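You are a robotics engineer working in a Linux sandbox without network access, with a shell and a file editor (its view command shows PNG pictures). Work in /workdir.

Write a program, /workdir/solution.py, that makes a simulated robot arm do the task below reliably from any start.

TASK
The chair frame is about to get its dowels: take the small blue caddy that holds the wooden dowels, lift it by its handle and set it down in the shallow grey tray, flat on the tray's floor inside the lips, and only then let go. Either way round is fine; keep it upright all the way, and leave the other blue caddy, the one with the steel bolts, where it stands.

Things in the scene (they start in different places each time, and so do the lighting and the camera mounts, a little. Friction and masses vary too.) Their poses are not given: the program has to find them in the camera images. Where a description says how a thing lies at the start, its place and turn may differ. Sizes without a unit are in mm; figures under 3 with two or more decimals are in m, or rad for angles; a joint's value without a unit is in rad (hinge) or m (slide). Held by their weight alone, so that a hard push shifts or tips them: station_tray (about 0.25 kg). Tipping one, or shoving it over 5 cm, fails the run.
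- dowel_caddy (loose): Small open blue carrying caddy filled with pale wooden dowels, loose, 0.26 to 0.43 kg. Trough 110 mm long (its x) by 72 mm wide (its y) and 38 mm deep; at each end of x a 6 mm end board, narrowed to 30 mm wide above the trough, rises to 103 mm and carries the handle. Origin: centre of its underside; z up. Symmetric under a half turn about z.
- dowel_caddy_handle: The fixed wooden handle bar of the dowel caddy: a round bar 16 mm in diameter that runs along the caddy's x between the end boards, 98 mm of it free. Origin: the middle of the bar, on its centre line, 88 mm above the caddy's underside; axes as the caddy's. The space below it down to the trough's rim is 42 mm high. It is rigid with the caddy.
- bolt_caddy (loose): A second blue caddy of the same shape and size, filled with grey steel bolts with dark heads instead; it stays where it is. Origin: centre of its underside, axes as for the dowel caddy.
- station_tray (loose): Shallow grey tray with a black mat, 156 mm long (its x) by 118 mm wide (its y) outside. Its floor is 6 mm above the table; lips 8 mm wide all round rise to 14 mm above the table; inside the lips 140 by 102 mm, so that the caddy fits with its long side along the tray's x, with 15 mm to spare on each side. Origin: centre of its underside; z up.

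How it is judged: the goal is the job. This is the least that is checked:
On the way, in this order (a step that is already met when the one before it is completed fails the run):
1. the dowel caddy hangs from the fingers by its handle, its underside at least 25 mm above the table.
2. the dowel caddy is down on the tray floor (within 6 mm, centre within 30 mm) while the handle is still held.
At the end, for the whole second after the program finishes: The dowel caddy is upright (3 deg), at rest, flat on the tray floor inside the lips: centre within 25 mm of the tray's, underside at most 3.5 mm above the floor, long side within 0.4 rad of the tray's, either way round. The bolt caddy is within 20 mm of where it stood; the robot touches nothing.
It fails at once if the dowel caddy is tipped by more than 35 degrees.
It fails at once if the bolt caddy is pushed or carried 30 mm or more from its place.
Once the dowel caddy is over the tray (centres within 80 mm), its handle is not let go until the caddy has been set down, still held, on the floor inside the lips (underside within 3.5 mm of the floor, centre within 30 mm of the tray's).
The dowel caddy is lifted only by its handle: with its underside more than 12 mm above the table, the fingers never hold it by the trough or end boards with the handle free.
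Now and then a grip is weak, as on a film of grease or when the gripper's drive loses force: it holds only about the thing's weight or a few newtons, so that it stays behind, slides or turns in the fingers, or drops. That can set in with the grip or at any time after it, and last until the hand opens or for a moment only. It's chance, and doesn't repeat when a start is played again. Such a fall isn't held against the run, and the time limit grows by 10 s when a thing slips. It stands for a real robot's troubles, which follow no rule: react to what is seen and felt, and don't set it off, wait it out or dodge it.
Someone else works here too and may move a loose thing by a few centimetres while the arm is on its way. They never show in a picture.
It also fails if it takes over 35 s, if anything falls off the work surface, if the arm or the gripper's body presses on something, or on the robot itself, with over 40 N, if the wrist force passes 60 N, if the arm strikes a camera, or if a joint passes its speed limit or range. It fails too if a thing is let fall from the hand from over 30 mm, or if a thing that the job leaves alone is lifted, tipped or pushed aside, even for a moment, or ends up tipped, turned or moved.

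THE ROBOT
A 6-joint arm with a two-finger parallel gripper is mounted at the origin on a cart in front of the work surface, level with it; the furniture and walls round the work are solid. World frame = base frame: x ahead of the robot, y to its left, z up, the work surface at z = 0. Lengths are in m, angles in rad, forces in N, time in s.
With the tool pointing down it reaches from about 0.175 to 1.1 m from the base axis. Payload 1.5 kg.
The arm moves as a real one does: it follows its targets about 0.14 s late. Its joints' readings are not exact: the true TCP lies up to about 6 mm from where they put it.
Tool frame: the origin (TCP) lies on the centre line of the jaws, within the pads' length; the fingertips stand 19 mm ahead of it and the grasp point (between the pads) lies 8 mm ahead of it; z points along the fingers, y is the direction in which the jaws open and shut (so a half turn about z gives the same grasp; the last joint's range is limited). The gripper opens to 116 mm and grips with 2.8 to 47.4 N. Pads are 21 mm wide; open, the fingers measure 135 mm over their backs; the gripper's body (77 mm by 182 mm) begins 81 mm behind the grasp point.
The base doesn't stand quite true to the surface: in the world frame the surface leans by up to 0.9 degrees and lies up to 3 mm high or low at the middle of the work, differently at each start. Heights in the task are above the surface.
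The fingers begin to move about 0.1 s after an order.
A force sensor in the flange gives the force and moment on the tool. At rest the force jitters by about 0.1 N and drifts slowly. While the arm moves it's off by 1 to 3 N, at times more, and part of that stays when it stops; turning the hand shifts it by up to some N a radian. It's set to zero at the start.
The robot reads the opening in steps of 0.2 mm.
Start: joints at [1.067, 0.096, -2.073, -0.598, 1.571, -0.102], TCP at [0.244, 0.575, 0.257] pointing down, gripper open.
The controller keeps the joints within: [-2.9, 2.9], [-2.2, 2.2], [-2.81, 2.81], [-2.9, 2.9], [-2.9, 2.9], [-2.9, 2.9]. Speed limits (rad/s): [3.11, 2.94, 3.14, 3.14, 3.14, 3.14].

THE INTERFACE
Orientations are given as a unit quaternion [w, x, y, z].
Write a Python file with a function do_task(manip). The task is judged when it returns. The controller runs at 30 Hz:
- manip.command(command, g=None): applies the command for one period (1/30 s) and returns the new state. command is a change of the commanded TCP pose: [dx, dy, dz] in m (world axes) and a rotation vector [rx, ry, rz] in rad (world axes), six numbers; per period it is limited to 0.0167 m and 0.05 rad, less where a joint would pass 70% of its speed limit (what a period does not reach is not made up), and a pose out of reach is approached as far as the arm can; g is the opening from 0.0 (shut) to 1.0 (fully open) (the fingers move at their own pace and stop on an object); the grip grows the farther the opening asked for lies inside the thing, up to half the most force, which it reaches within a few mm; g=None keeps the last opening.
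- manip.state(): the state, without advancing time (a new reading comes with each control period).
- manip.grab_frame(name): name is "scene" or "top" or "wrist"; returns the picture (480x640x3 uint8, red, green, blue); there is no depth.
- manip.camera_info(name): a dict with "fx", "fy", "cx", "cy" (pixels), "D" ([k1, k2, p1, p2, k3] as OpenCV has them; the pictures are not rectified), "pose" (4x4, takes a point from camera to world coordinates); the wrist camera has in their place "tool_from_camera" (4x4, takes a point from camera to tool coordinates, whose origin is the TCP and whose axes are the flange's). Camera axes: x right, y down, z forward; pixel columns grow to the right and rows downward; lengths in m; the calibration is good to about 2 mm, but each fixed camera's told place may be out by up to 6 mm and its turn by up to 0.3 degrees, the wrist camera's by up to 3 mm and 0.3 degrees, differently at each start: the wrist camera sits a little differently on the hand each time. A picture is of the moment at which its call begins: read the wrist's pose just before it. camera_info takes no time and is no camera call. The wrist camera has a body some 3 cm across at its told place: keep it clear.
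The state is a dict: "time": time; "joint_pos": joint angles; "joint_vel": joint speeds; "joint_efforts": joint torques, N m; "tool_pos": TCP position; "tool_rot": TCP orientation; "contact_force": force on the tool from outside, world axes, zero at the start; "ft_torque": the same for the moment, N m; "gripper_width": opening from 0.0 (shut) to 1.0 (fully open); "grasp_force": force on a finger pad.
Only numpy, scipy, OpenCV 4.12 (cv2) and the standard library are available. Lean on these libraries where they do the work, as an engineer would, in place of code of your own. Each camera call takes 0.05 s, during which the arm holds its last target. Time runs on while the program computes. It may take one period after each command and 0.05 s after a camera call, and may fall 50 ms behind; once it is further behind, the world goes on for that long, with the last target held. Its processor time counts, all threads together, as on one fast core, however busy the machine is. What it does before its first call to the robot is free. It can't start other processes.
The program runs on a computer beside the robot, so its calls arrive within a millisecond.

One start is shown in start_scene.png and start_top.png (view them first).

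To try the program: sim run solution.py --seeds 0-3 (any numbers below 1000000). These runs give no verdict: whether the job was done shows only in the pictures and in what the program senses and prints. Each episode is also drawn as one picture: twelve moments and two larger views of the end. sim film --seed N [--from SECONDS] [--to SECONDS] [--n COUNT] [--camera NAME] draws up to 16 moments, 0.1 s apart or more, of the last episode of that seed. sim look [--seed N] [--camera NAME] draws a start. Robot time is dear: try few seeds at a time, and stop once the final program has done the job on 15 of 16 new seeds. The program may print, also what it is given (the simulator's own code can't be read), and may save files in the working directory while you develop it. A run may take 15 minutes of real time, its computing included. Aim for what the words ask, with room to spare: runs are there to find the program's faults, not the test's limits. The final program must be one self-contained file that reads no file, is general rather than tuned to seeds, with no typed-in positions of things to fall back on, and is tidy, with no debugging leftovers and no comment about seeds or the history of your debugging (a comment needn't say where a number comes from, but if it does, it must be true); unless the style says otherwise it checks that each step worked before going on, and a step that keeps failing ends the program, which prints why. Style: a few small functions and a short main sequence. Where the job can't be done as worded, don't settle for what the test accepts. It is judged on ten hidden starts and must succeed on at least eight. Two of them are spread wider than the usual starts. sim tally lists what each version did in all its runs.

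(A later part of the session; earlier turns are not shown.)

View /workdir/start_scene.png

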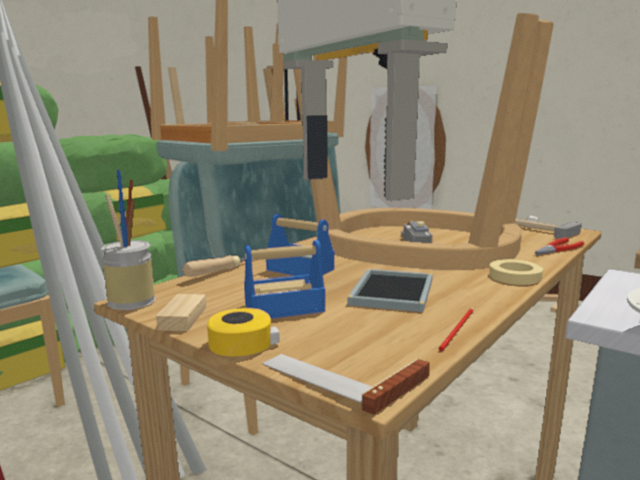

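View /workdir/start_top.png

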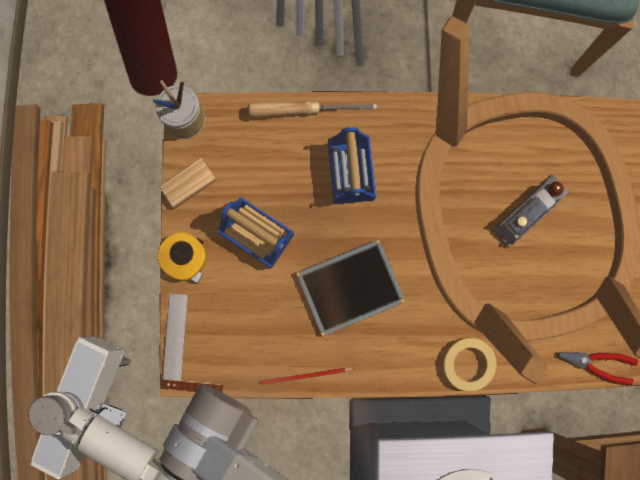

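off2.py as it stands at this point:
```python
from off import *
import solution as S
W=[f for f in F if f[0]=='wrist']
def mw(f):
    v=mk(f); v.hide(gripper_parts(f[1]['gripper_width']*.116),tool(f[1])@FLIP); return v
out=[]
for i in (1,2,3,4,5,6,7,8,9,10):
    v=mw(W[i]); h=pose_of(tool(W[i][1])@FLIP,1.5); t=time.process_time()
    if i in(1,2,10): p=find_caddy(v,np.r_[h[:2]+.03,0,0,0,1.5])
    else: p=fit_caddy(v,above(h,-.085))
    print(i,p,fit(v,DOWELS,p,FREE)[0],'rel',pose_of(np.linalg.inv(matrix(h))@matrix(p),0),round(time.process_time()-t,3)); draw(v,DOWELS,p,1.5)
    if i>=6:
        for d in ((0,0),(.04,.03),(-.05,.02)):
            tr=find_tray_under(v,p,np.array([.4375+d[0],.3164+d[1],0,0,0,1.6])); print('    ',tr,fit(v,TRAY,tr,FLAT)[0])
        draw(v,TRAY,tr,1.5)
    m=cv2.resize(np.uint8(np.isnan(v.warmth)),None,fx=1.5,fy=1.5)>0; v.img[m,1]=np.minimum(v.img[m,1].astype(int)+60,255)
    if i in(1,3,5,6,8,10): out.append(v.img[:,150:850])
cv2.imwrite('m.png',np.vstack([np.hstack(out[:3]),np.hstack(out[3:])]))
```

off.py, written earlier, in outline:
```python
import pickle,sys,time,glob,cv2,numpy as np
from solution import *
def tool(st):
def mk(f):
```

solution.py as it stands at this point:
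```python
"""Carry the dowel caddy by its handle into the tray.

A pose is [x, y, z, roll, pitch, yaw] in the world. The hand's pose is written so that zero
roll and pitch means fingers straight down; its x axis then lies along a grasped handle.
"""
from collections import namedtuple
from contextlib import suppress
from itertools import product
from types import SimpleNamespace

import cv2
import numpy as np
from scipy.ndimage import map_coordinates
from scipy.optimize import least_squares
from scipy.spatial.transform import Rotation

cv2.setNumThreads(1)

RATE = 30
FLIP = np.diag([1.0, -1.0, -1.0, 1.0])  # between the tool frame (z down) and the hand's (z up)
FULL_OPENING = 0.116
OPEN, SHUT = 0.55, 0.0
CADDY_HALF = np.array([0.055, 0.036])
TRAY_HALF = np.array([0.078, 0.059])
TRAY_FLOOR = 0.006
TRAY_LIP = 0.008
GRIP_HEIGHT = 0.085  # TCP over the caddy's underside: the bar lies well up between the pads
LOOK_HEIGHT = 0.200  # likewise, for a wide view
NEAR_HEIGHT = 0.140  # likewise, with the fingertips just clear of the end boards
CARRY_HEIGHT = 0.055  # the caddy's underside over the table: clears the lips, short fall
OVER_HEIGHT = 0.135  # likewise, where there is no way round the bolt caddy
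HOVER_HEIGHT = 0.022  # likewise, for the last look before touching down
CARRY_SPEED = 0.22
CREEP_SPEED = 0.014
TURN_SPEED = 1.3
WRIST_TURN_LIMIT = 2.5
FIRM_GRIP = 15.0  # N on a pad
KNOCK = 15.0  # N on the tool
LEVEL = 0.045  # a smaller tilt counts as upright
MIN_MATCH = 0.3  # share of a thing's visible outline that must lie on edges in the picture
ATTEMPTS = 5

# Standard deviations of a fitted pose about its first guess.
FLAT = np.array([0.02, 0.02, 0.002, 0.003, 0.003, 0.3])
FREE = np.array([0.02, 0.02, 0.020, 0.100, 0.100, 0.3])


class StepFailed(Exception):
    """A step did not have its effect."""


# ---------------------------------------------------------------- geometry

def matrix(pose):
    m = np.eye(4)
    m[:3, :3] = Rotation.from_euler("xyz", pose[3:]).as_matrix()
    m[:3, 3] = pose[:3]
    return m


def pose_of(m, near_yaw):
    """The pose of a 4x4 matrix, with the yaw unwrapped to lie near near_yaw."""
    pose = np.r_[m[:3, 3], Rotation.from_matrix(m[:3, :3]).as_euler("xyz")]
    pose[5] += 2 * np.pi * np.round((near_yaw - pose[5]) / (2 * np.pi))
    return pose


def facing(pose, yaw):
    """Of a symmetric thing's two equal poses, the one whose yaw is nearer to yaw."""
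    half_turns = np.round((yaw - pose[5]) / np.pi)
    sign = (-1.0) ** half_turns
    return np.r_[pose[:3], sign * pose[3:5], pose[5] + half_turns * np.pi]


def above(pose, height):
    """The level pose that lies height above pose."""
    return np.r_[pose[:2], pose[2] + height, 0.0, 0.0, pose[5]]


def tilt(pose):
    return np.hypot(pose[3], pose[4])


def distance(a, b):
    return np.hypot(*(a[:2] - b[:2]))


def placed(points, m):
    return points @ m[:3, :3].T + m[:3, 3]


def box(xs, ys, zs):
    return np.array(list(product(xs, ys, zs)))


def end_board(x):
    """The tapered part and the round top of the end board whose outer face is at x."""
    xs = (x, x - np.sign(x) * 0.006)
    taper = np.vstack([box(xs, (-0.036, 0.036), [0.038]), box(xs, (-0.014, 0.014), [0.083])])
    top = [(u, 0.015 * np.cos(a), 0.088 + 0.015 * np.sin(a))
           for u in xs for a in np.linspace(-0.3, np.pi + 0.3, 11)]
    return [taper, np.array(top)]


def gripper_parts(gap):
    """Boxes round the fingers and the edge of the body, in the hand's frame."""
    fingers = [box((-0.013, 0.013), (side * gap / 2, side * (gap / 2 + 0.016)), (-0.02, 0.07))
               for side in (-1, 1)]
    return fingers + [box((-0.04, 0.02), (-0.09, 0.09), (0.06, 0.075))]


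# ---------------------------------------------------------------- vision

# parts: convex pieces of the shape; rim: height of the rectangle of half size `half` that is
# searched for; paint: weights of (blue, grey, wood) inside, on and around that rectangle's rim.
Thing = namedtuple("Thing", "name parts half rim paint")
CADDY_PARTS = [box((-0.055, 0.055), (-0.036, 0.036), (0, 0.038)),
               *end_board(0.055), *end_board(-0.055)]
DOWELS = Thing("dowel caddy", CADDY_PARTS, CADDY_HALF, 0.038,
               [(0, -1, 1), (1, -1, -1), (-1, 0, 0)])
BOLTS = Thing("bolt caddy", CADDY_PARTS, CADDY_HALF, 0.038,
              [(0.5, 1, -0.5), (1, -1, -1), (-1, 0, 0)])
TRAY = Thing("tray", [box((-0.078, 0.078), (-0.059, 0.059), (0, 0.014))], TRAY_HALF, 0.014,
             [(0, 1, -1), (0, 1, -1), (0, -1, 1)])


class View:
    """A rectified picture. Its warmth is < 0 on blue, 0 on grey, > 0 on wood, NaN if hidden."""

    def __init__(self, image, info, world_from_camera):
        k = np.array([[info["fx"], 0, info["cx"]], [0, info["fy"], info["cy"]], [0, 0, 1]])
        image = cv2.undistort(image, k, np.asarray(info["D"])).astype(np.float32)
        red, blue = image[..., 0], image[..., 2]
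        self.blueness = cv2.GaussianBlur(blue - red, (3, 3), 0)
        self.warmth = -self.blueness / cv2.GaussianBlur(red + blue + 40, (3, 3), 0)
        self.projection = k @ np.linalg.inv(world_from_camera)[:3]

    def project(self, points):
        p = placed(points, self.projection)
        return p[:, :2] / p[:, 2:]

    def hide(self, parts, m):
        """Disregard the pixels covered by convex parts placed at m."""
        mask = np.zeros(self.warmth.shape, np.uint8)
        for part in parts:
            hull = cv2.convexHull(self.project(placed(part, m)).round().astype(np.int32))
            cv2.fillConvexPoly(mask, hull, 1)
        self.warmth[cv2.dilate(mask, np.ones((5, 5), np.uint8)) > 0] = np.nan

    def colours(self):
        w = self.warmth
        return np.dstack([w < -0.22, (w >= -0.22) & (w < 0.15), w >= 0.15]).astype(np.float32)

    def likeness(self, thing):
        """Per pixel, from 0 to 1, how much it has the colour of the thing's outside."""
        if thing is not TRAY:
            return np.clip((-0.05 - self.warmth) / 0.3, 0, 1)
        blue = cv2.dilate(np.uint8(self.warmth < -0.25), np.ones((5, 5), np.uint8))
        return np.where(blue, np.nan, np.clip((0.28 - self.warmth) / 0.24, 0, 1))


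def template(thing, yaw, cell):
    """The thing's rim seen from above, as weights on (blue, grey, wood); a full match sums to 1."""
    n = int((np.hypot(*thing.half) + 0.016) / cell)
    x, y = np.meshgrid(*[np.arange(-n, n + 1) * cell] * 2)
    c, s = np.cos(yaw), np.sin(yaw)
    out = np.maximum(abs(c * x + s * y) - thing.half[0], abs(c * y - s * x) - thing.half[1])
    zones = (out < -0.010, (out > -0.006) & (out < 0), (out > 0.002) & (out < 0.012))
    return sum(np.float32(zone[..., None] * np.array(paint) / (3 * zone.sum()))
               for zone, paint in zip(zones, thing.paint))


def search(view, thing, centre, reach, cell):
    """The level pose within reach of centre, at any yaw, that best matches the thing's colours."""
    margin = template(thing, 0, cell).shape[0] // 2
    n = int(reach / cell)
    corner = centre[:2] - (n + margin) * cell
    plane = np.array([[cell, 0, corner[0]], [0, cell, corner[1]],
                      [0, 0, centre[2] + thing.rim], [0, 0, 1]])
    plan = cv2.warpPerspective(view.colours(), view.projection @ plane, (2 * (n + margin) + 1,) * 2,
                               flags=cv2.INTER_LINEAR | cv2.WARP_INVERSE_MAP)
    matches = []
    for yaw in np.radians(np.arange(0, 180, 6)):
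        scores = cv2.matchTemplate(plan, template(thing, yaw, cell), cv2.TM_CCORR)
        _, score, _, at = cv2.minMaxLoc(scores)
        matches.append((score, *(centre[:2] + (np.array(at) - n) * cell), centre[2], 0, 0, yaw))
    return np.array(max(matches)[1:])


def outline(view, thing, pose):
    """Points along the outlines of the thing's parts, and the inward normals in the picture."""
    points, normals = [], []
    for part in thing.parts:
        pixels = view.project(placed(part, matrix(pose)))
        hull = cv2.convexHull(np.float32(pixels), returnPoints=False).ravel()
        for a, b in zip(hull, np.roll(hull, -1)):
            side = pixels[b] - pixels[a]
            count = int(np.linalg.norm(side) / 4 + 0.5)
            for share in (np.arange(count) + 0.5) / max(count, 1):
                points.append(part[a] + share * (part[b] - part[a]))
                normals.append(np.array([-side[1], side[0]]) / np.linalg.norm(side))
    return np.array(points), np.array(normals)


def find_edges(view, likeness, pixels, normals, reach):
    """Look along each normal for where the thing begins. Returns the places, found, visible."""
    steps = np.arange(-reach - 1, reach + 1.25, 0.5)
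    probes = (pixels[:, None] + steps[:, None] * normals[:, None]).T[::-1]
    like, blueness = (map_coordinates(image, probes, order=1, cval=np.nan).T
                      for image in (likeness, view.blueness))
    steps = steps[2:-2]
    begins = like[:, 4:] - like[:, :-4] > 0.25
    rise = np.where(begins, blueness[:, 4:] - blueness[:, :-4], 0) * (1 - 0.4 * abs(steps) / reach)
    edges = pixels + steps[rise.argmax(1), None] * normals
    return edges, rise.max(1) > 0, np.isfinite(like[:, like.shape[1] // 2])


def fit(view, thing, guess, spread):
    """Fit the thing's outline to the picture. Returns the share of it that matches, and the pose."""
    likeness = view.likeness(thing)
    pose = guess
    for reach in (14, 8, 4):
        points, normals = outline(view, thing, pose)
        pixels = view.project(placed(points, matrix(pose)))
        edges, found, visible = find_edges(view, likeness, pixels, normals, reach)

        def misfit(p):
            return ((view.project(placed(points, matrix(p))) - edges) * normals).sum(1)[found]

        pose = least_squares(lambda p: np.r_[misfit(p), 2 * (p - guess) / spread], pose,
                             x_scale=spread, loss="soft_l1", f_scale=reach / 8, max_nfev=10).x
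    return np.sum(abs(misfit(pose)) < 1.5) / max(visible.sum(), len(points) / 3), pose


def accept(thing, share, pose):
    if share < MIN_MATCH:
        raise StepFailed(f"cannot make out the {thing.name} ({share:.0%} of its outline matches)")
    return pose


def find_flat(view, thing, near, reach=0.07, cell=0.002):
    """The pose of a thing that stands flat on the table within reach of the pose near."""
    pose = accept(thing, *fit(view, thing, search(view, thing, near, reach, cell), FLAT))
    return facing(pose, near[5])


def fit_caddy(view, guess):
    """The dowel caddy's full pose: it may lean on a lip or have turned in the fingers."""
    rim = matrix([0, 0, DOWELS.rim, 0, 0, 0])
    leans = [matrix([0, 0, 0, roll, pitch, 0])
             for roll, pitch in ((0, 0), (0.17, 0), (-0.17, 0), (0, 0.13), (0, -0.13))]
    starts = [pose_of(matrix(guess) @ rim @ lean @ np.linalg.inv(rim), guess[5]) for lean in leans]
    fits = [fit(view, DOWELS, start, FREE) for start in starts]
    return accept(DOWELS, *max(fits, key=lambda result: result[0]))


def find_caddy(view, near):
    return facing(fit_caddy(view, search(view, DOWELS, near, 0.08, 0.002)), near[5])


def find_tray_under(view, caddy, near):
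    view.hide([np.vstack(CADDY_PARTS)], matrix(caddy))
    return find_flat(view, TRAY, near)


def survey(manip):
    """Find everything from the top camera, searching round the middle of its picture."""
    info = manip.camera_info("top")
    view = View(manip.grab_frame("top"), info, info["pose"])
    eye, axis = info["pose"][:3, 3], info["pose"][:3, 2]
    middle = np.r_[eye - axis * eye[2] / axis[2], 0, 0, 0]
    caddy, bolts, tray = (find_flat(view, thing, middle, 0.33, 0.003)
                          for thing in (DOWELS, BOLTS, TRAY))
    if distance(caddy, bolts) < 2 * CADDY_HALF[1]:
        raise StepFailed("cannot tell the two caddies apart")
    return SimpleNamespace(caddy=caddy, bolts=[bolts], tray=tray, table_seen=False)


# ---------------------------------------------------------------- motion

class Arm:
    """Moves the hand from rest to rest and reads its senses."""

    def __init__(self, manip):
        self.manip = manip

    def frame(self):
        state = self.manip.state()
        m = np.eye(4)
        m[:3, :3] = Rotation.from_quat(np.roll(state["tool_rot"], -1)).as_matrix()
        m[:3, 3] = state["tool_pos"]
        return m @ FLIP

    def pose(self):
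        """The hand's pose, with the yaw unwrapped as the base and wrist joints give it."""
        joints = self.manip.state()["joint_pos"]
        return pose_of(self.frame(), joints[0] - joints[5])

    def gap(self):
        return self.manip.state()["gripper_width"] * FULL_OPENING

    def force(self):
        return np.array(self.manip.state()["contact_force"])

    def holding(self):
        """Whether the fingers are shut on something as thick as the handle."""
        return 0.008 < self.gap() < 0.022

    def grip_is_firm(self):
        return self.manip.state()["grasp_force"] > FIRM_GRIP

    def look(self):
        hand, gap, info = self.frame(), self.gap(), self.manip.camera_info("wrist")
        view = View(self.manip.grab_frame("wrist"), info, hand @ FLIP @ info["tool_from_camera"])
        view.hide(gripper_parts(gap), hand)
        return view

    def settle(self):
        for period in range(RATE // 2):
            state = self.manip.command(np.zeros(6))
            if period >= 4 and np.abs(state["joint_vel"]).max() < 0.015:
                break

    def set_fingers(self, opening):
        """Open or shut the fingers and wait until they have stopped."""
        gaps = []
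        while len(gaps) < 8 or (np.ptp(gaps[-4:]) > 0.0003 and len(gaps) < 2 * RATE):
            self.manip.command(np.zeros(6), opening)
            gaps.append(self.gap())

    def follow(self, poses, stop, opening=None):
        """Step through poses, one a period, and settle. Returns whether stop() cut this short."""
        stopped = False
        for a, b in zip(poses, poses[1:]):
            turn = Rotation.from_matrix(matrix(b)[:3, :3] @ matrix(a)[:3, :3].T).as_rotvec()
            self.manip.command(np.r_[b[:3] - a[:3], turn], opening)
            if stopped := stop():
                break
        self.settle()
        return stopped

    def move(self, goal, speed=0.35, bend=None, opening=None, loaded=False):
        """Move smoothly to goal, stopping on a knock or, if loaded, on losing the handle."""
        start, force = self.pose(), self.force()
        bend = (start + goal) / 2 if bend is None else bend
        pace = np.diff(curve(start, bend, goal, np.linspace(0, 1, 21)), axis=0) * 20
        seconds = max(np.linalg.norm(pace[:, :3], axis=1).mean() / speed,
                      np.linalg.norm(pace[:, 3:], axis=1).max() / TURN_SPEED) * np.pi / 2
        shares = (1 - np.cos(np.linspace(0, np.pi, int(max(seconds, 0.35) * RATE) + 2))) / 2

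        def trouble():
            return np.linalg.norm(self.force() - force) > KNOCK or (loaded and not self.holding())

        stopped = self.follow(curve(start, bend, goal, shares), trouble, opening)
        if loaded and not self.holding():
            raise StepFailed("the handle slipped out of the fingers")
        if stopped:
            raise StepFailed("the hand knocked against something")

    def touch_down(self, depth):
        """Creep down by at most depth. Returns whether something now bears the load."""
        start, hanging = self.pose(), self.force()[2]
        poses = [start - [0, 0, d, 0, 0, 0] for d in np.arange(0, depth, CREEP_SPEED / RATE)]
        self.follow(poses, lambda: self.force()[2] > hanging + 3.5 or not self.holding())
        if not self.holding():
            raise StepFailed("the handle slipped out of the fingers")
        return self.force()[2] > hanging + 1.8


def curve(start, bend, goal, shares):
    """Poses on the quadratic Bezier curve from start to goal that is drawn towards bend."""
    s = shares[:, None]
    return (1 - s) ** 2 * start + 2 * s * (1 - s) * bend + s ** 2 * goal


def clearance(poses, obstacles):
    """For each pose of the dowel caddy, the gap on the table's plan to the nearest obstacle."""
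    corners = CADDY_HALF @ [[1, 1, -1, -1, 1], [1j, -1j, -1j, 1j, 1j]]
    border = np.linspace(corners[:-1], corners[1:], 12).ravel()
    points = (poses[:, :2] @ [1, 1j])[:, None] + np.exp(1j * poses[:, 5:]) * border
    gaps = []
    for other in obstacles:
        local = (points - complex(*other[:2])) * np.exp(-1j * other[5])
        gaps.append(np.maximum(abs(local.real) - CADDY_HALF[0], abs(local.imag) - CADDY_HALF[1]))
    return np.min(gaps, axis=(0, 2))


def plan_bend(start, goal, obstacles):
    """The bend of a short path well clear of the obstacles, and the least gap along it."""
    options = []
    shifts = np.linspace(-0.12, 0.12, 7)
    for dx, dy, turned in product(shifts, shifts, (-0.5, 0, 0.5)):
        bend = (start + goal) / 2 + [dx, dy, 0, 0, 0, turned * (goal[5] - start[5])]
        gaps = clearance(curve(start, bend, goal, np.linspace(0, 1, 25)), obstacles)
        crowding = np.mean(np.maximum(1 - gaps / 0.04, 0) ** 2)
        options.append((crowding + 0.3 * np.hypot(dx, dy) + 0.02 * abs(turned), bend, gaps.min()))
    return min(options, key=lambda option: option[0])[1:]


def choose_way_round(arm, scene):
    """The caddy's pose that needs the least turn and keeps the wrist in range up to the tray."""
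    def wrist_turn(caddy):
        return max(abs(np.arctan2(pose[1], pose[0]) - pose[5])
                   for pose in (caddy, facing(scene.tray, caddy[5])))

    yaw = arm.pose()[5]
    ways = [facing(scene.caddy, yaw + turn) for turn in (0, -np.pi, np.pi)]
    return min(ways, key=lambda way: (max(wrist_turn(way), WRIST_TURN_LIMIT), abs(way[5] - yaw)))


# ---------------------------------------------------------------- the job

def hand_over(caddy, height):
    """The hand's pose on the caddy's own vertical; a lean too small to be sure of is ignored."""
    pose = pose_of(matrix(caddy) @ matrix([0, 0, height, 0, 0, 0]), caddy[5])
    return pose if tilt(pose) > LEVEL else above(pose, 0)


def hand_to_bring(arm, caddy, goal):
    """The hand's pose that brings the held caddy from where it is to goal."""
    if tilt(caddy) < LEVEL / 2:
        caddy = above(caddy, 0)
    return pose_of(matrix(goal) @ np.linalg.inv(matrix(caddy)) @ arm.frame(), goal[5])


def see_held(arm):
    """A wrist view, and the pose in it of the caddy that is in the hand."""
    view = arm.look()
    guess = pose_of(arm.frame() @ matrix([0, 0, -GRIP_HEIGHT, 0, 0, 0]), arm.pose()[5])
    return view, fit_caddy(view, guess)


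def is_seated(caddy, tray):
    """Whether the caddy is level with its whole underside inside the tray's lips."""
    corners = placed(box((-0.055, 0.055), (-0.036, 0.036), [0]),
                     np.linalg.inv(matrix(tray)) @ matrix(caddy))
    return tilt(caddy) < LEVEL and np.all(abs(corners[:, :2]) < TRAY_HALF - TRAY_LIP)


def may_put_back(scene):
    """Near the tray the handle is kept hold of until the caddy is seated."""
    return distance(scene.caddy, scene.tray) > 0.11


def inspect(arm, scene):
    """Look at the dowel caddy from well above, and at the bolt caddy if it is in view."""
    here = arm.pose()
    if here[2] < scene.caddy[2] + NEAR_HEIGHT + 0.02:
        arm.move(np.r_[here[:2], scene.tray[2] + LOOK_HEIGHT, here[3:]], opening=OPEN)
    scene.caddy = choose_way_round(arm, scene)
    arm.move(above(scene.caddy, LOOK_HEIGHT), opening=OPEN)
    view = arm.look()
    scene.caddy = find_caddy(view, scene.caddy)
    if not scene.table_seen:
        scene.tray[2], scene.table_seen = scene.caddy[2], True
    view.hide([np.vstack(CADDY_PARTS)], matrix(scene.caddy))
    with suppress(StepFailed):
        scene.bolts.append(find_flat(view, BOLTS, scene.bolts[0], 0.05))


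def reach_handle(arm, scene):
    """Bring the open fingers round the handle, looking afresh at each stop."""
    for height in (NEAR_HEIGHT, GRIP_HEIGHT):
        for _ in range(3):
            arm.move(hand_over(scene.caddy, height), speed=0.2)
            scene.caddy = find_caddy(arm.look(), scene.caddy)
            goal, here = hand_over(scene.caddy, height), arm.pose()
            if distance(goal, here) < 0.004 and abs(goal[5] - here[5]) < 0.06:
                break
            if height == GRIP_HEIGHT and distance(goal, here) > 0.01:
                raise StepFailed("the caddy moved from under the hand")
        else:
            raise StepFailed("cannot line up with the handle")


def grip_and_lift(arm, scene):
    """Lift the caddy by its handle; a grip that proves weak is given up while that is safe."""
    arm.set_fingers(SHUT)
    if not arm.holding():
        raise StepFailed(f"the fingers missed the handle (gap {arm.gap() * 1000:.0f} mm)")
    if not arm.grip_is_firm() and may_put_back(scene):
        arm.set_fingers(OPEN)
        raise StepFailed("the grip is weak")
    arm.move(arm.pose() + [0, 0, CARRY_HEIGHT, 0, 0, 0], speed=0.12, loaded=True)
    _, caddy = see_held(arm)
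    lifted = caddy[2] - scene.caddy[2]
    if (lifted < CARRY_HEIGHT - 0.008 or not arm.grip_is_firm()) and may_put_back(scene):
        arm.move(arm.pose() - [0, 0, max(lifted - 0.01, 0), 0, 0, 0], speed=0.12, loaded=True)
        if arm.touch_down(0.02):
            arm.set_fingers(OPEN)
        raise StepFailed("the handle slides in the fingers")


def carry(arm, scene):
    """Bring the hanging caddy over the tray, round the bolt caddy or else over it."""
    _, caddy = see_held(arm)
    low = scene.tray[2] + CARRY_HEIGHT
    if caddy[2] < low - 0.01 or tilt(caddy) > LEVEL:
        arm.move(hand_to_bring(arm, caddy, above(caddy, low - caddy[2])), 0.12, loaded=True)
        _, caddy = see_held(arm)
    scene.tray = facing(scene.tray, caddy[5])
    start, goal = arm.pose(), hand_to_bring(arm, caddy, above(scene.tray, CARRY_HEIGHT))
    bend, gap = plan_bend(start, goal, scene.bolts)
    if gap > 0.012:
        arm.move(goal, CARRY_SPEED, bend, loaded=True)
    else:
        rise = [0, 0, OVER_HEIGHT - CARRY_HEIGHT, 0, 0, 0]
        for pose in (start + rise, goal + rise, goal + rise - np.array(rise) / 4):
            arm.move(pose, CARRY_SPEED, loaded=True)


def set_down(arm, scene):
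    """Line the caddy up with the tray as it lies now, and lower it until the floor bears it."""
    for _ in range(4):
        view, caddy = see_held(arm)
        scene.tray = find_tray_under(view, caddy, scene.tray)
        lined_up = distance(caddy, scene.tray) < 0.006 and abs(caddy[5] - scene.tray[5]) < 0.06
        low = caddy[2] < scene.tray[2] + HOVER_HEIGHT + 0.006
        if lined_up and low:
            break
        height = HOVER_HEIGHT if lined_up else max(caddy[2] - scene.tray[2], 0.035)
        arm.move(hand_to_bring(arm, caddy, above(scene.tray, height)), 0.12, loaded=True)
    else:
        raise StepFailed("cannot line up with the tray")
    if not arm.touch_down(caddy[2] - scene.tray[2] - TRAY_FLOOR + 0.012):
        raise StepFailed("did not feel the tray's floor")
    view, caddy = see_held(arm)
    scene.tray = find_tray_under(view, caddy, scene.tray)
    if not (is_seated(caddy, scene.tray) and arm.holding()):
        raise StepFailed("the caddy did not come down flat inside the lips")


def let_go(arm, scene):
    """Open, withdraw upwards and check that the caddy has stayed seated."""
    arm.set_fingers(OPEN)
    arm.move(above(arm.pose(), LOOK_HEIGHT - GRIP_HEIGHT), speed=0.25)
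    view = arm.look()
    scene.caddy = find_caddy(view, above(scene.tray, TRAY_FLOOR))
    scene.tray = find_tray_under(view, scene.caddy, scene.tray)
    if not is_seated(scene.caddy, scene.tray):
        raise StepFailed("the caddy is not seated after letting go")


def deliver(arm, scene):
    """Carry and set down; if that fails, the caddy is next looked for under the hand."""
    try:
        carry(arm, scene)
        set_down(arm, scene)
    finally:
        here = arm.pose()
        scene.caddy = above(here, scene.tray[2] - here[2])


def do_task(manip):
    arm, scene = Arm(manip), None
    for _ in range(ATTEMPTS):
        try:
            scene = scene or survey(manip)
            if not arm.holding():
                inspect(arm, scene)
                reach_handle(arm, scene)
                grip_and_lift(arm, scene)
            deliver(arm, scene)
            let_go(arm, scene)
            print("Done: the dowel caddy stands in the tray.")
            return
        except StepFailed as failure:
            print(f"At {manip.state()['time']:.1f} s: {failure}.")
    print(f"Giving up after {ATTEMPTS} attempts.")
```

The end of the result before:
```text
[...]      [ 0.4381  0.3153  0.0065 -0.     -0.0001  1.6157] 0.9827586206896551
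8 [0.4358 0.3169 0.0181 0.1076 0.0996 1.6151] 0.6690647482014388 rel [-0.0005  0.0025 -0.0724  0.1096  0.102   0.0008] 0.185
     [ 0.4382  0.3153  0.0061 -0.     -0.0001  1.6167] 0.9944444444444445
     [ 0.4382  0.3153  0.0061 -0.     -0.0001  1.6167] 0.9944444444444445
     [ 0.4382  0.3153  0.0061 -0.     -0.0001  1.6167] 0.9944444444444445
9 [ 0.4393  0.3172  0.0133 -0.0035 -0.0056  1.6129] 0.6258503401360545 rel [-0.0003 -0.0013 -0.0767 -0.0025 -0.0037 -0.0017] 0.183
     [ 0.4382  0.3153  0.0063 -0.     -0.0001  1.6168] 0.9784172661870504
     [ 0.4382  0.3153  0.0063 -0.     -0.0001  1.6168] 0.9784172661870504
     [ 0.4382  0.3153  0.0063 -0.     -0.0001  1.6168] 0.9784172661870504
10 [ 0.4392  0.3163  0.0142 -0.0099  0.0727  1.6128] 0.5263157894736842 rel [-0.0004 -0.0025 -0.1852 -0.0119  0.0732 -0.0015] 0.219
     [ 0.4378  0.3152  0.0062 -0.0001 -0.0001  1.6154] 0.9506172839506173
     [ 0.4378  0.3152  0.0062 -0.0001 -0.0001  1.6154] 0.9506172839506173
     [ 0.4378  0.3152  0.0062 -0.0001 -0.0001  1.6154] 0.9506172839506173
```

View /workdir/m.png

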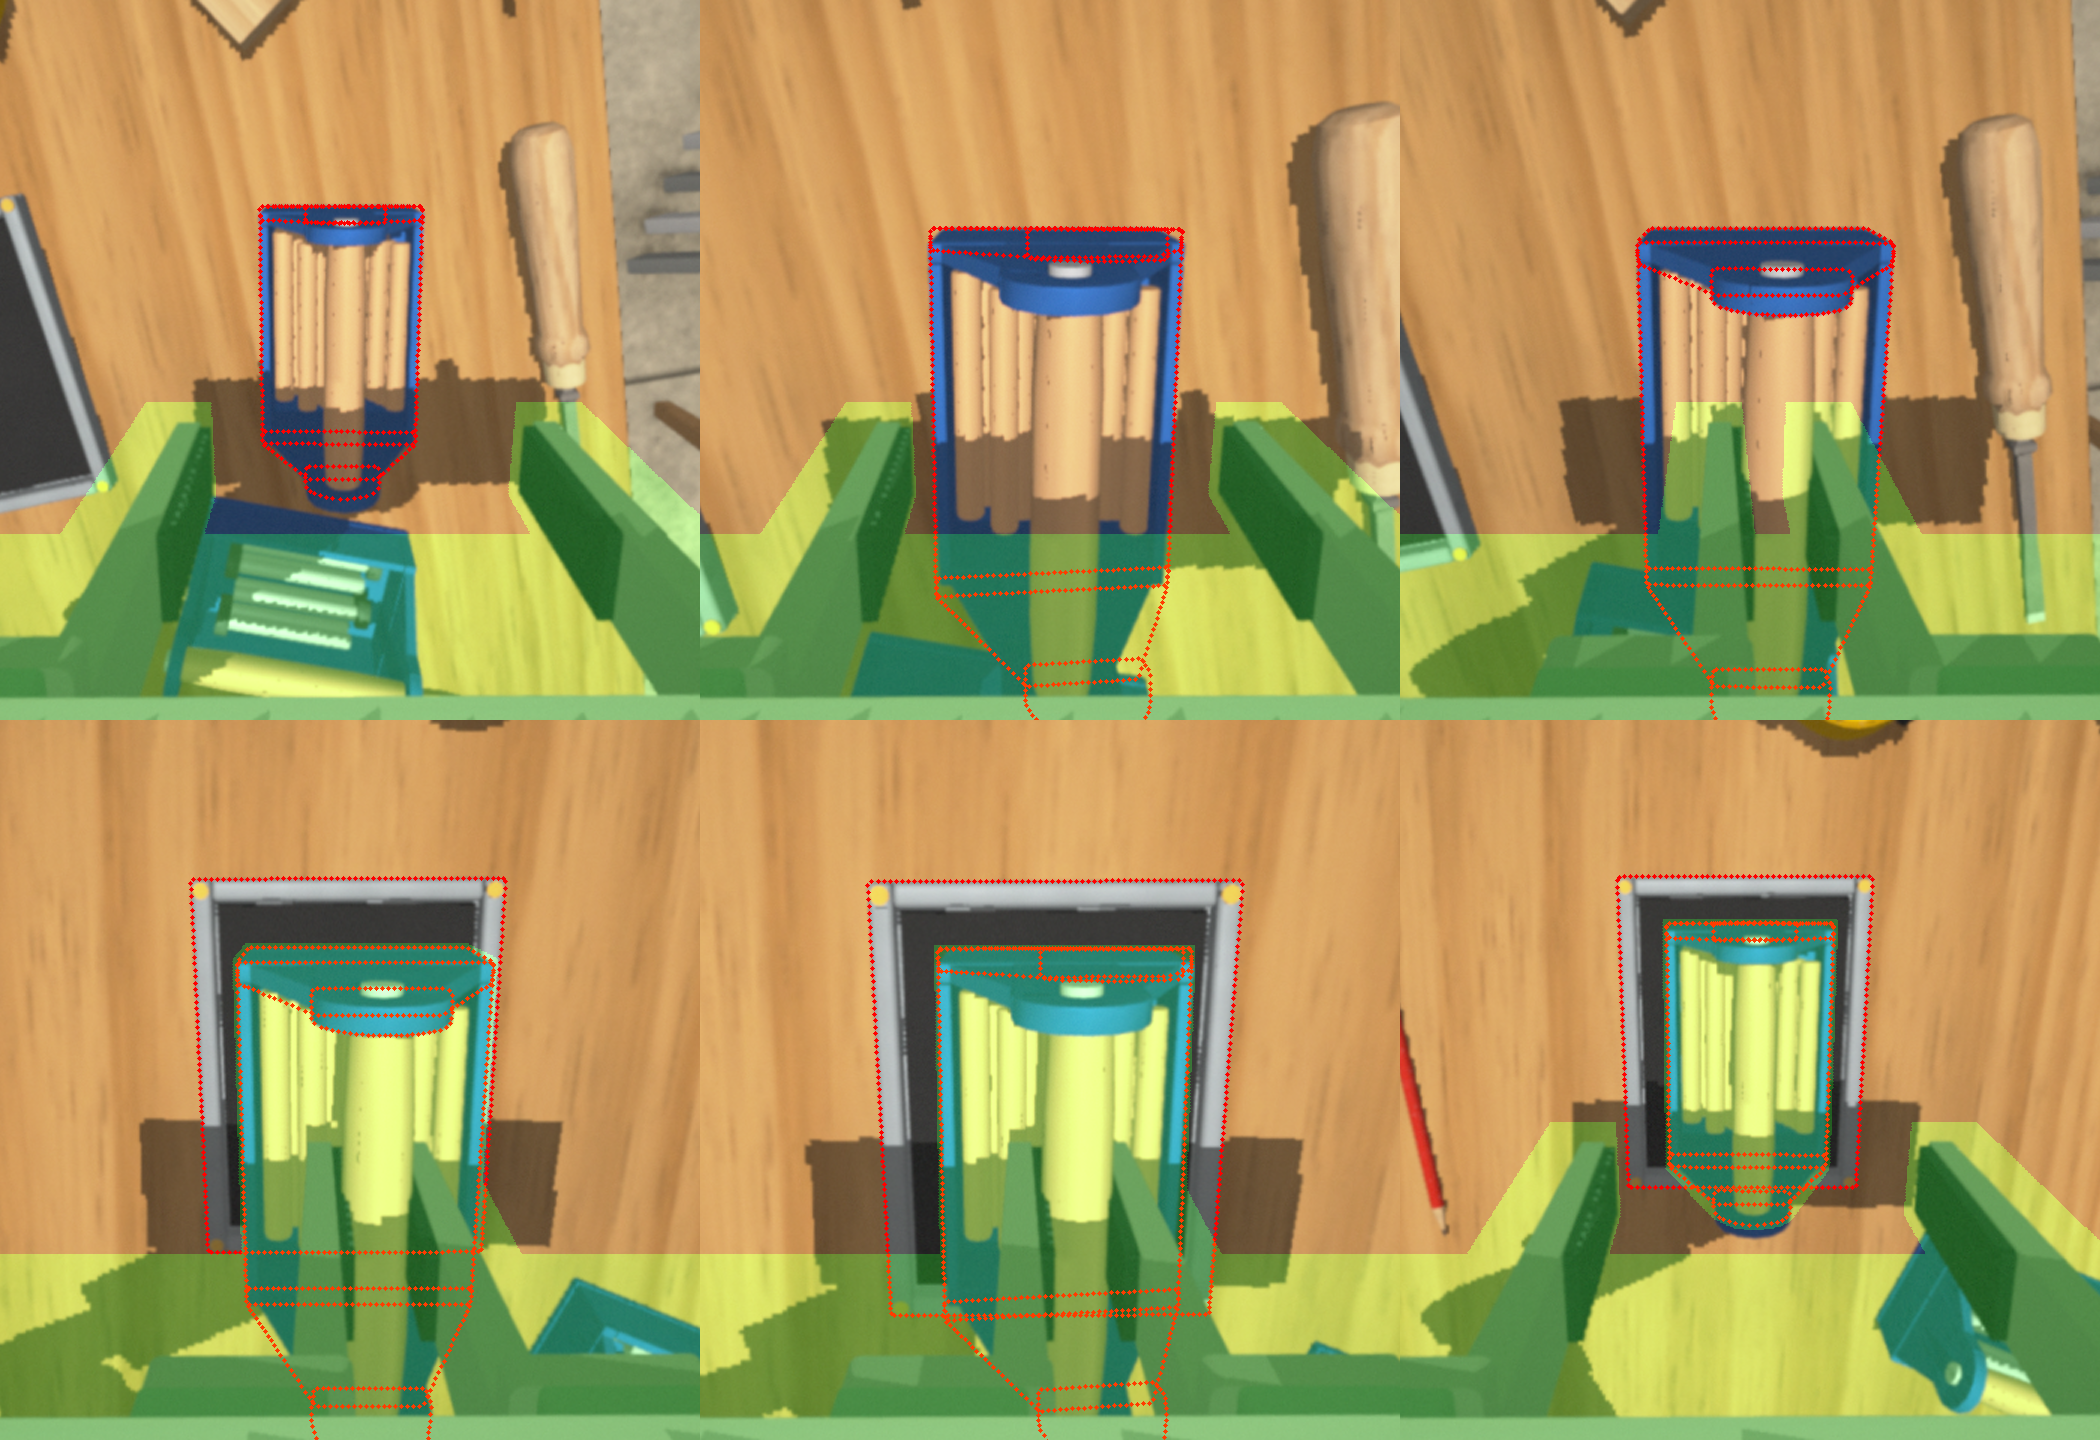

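```bash
cd /workdir; python3 - <<'E'
s=open('solution.py').read()
s=s.replace("box((-0.04, 0.02), (-0.09, 0.09), (0.06, 0.075))","box((-0.04, 0.018), (-0.09, 0.09), [0.073])")
s=s.replace('''    """Fit the thing's outline to the picture. Returns the share of it that matches, and the pose."""''','''    """Fit the thing's outline to the picture's edges, starting from guess."""''')
s=s.replace('''    return np.sum(abs(misfit(pose)) < 1.5) / max(visible.sum(), len(points) / 3), pose


def accept(thing, share, pose):
    if share < MIN_MATCH:
        raise StepFailed(f"cannot make out the {thing.name} ({share:.0%} of its outline matches)")
    return pose
''','''    matched = edges[found][abs(misfit(pose)) < 1.5]
    crowd = KDTree(matched).query_ball_point(matched, 2.5, return_length=True)
    return Fit(pose, len(matched) / max(visible.sum(), len(points) / 3), np.sum(1 / crowd))


def accept(thing, result):
    if result.share < MIN_MATCH:
        raise StepFailed(f"cannot make out the {thing.name} ({result.share:.0%} of it matches)")
    return result.pose
''')
s=s.replace("accept(thing, *fit(","accept(thing, fit(").replace("accept(DOWELS, *max(fits, key=lambda result: result[0]))","accept(DOWELS, max(fits, key=lambda result: result.support))")
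s=s.replace("from scipy.spatial.transform","from scipy.spatial import KDTree\nfrom scipy.spatial.transform")
s=s.replace('''

class View:''','''# share: how much of the visible outline lies on edges; support: how many distinct edge points.
Fit = namedtuple("Fit", "pose share support")


class View:''')
s=s.replace('''    return tilt(caddy) < LEVEL and np.all(abs(corners[:, :2]) < TRAY_HALF - TRAY_LIP)''','''    inside = np.all(abs(corners[:, :2]) < TRAY_HALF - TRAY_LIP)
    return inside and tilt(caddy) < LEVEL and corners[:, 2].mean() < TRAY_FLOOR + 0.006''')
s=s.replace("is level with its whole underside inside the tray's lips","stands level on the tray's floor, wholly inside the lips")
open('solution.py','w').write(s)
E
sed -i 's/FREE)\[0\]/FREE)[1:]/; s/FLAT)\[0\]/FLAT)[1:]/' off2.py; python3 off2.py
cat > off3.py <<'E'
from off import *
class M:
    def __init__(s,im): s.im=im
    def camera_info(s,n): return F[0][2]
    def grab_frame(s,n): return s.im
out=[]
for f in ['start_top.png']+[f'pics/look_{i}.png' for i in range(1,13)]:
    im=cv2.imread(f)[...,::-1].copy(); sc=survey(M(im)); v=mk(('top',None,F[0][2],im))
    print(f,sc.caddy[[0,1,5]],sc.bolts[0][[0,1,5]],sc.tray[[0,1,5]],[round(fit(v,t,p,FLAT).share,2) for t,p in ((DOWELS,sc.caddy),(BOLTS,sc.bolts[0]),(TRAY,sc.tray))], end=' ')
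    g=facing(sc.tray,sc.caddy[5]); b,gap=plan_bend(sc.caddy,g,sc.bolts); print(b-(sc.caddy+g)/2,round(gap,3))
    draw(v,DOWELS,sc.caddy,1.5); draw(v,TRAY,sc.tray,1.5); out.append(v.img[130:550,230:690])
cv2.imwrite('m.png',np.vstack([np.hstack(out[i:i+4]) for i in (1,5,9)]))
E
python3 off3.py
```

View /workdir/m.png

```text
1 [ 0.6316  0.3078  0.0069 -0.0004 -0.0067  1.3906] (np.float64(0.5236593059936908), np.float64(150.0)) rel [-0.0016  0.0015 -0.1939 -0.     -0.005  -0.0035] 0.268
2 [ 0.632   0.3078  0.0053 -0.0024 -0.0082  1.3921] (np.float64(0.47493403693931396), np.float64(161.66666666666669)) rel [-0.0017  0.0015 -0.1353 -0.0025 -0.0067 -0.002 ] 0.262
3 [ 0.632   0.3078  0.0069 -0.0006 -0.0057  1.3915] (np.float64(0.5388471177944862), np.float64(193.66666666666666)) rel [-0.0008  0.0014 -0.0784 -0.0011 -0.0045 -0.0017] 0.191
4 [ 0.6344  0.3073  0.0068  0.0007 -0.005   1.3914] (np.float64(0.5876623376623377), np.float64(162.66666666666666)) rel [-0.0009 -0.0011 -0.0785  0.0002 -0.0038 -0.0018] 0.184
5 [ 0.6342  0.3079  0.0571  0.0004 -0.0051  1.3922] (np.float64(0.577922077922078), np.float64(161.66666666666666)) rel [-0.0008 -0.0011 -0.0783  0.0001 -0.0038 -0.0019] 0.192
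6 [ 0.4393  0.3165  0.0575  0.0009 -0.0084  1.6124] (np.float64(0.5993485342019544), np.float64(166.5)) rel [-0.0006 -0.001  -0.0784  0.0013 -0.0068 -0.0012] 0.193
     [ 0.4381  0.3152  0.0068 -0.0002 -0.0001  1.6162] (np.float64(0.9644970414201184), np.float64(162.0))
     [ 0.4381  0.3152  0.0068 -0.0002 -0.0001  1.6162] (np.float64(0.9644970414201184), np.float64(162.0))
     [ 0.4381  0.3152  0.0068 -0.0002 -0.0001  1.6162] (np.float64(0.9644970414201184), np.float64(162.0))
7 [ 0.4386  0.3167  0.0326 -0.0004 -0.0075  1.6123] (np.float64(0.5928338762214984), np.float64(164.33333333333331)) rel [-0.0005 -0.001  -0.0781 -0.0003 -0.006  -0.0022] 0.191
     [ 0.4381  0.3153  0.0063 -0.0001 -0.0002  1.6158] (np.float64(0.9625668449197861), np.float64(180.0))
     [ 0.4381  0.3153  0.0063 -0.0001 -0.0002  1.6158] (np.float64(0.9625668449197861), np.float64(180.0))
     [ 0.4381  0.3153  0.0063 -0.0001 -0.0002  1.6158] (np.float64(0.9625668449197861), np.float64(180.0))
8 [ 0.4393  0.3171  0.0131 -0.0033 -0.0051  1.6138] (np.float64(0.5909090909090909), np.float64(164.33333333333331)) rel [-0.0005 -0.001  -0.0773 -0.0013 -0.0027 -0.0007] 0.185
     [ 0.4381  0.3154  0.0061 -0.0001 -0.0003  1.6162] (np.float64(0.984375), np.float64(189.0))
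     [ 0.4381  0.3154  0.0061 -0.0001 -0.0003  1.6162] (np.float64(0.984375), np.float64(189.0))
     [ 0.4381  0.3154  0.0061 -0.0001 -0.0003  1.6162] (np.float64(0.984375), np.float64(189.0))
9 [ 0.4394  0.3171  0.0129 -0.0038 -0.0056  1.6134] (np.float64(0.5388471177944862), np.float64(192.08333333333331)) rel [-0.0004 -0.0014 -0.077  -0.0028 -0.0036 -0.0011] 0.172
     [ 0.4382  0.3154  0.0059 -0.     -0.0012  1.6165] (np.float64(0.8848484848484849), np.float64(146.0))
     [ 0.4382  0.3154  0.0059 -0.     -0.0012  1.6165] (np.float64(0.8848484848484849), np.float64(146.0))
     [ 0.4382  0.3154  0.0059 -0.     -0.0012  1.6165] (np.float64(0.8848484848484849), np.float64(146.0))
10 [ 0.4392  0.3172  0.0125 -0.007  -0.0138  1.6147] (np.float64(0.5230769230769231), np.float64(154.0)) rel [ 0.0005 -0.0026 -0.1869 -0.009  -0.0134  0.0005] 0.221
     [ 0.4378  0.3151  0.0062 -0.0001 -0.0001  1.6154] (np.float64(0.9506172839506173), np.float64(154.0))
     [ 0.4378  0.3151  0.0062 -0.0001 -0.0001  1.6154] (np.float64(0.9506172839506173), np.float64(154.0))
     [ 0.4378  0.3151  0.0062 -0.0001 -0.0001  1.6154] (np.float64(0.9506172839506173), np.float64(154.0))
start_top.png [0.5289 0.3852 0.988 ] [0.6401 0.221  0.0998] [ 0.4362  0.2236 -1.1788] [np.float64(0.78), np.float64(0.66), np.float64(0.9)] [0. 0. 0. 0. 0. 0.] 0.051
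pics/look_1.png [0.6568 0.3205 1.4026] [ 0.6328  0.1945 -0.1471] [ 0.4458  0.3082 -0.5691] [np.float64(0.79), np.float64(0.66), np.float64(0.9)] [ 0.      0.04    0.      0.      0.     -0.5849] 0.036
pics/look_2.png [ 0.544   0.3214 -0.1445] [ 0.6318  0.1919 -0.4476] [ 0.3944  0.2138 -1.4191] [np.float64(0.75), np.float64(0.63), np.float64(0.9)] [0. 0. 0. 0. 0. 0.] 0.022
pics/look_3.png [0.5796 0.3717 1.162 ] [ 0.6339  0.1964 -0.3202] [ 0.4361  0.2006 -0.9435] [np.float64(0.75), np.float64(0.68), np.float64(0.9)] [-0.04  0.    0.    0.    0.    0.  ] 0.032
pics/look_4.png [ 0.6039  0.3679 -0.3982] [ 0.5826  0.2268 -0.1287] [ 0.4401  0.3632 -1.4312] [np.float64(0.66), np.float64(0.65), np.float64(0.9)] [0.   0.04 0.   0.   0.   0.  ] 0.044
pics/look_5.png [0.4985 0.1963 1.5391] [ 0.6     0.349  -0.7225] [ 0.3815  0.3589 -1.2361] [np.float64(0.75), np.float64(0.66), np.float64(0.9)] [0. 0. 0. 0. 0. 0.] 0.057
Traceback (most recent call last):
  File "/workdir/off3.py", line 8, in <module>
    im=cv2.imread(f)[...,::-1].copy(); sc=survey(M(im)); v=mk(('top',None,F[0][2],im))
                                          ~~~~~~^^^^^^^
  File "/workdir/solution.py", line 277, in survey
    caddy, bolts, tray = (find_flat(view, thing, middle, 0.33, 0.003)
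    ^^^^^^^^^^^^^^^^^^
  File "/workdir/solution.py", line 277, in <genexpr>
    caddy, bolts, tray = (find_flat(view, thing, middle, 0.33, 0.003)
                          ~~~~~~~~~^^^^^^^^^^^^^^^^^^^^^^^^^^^^^^^^^^
  File "/workdir/solution.py", line 248, in find_flat
    pose = accept(thing, fit(view, thing, search(view, thing, near, reach, cell), FLAT))
  File "/workdir/solution.py", line 242, in accept
    raise StepFailed(f"cannot make out the {thing.name} ({result.share:.0%} of it matches)")
solution.StepFailed: cannot make out the dowel caddy (16% of it matches)
```

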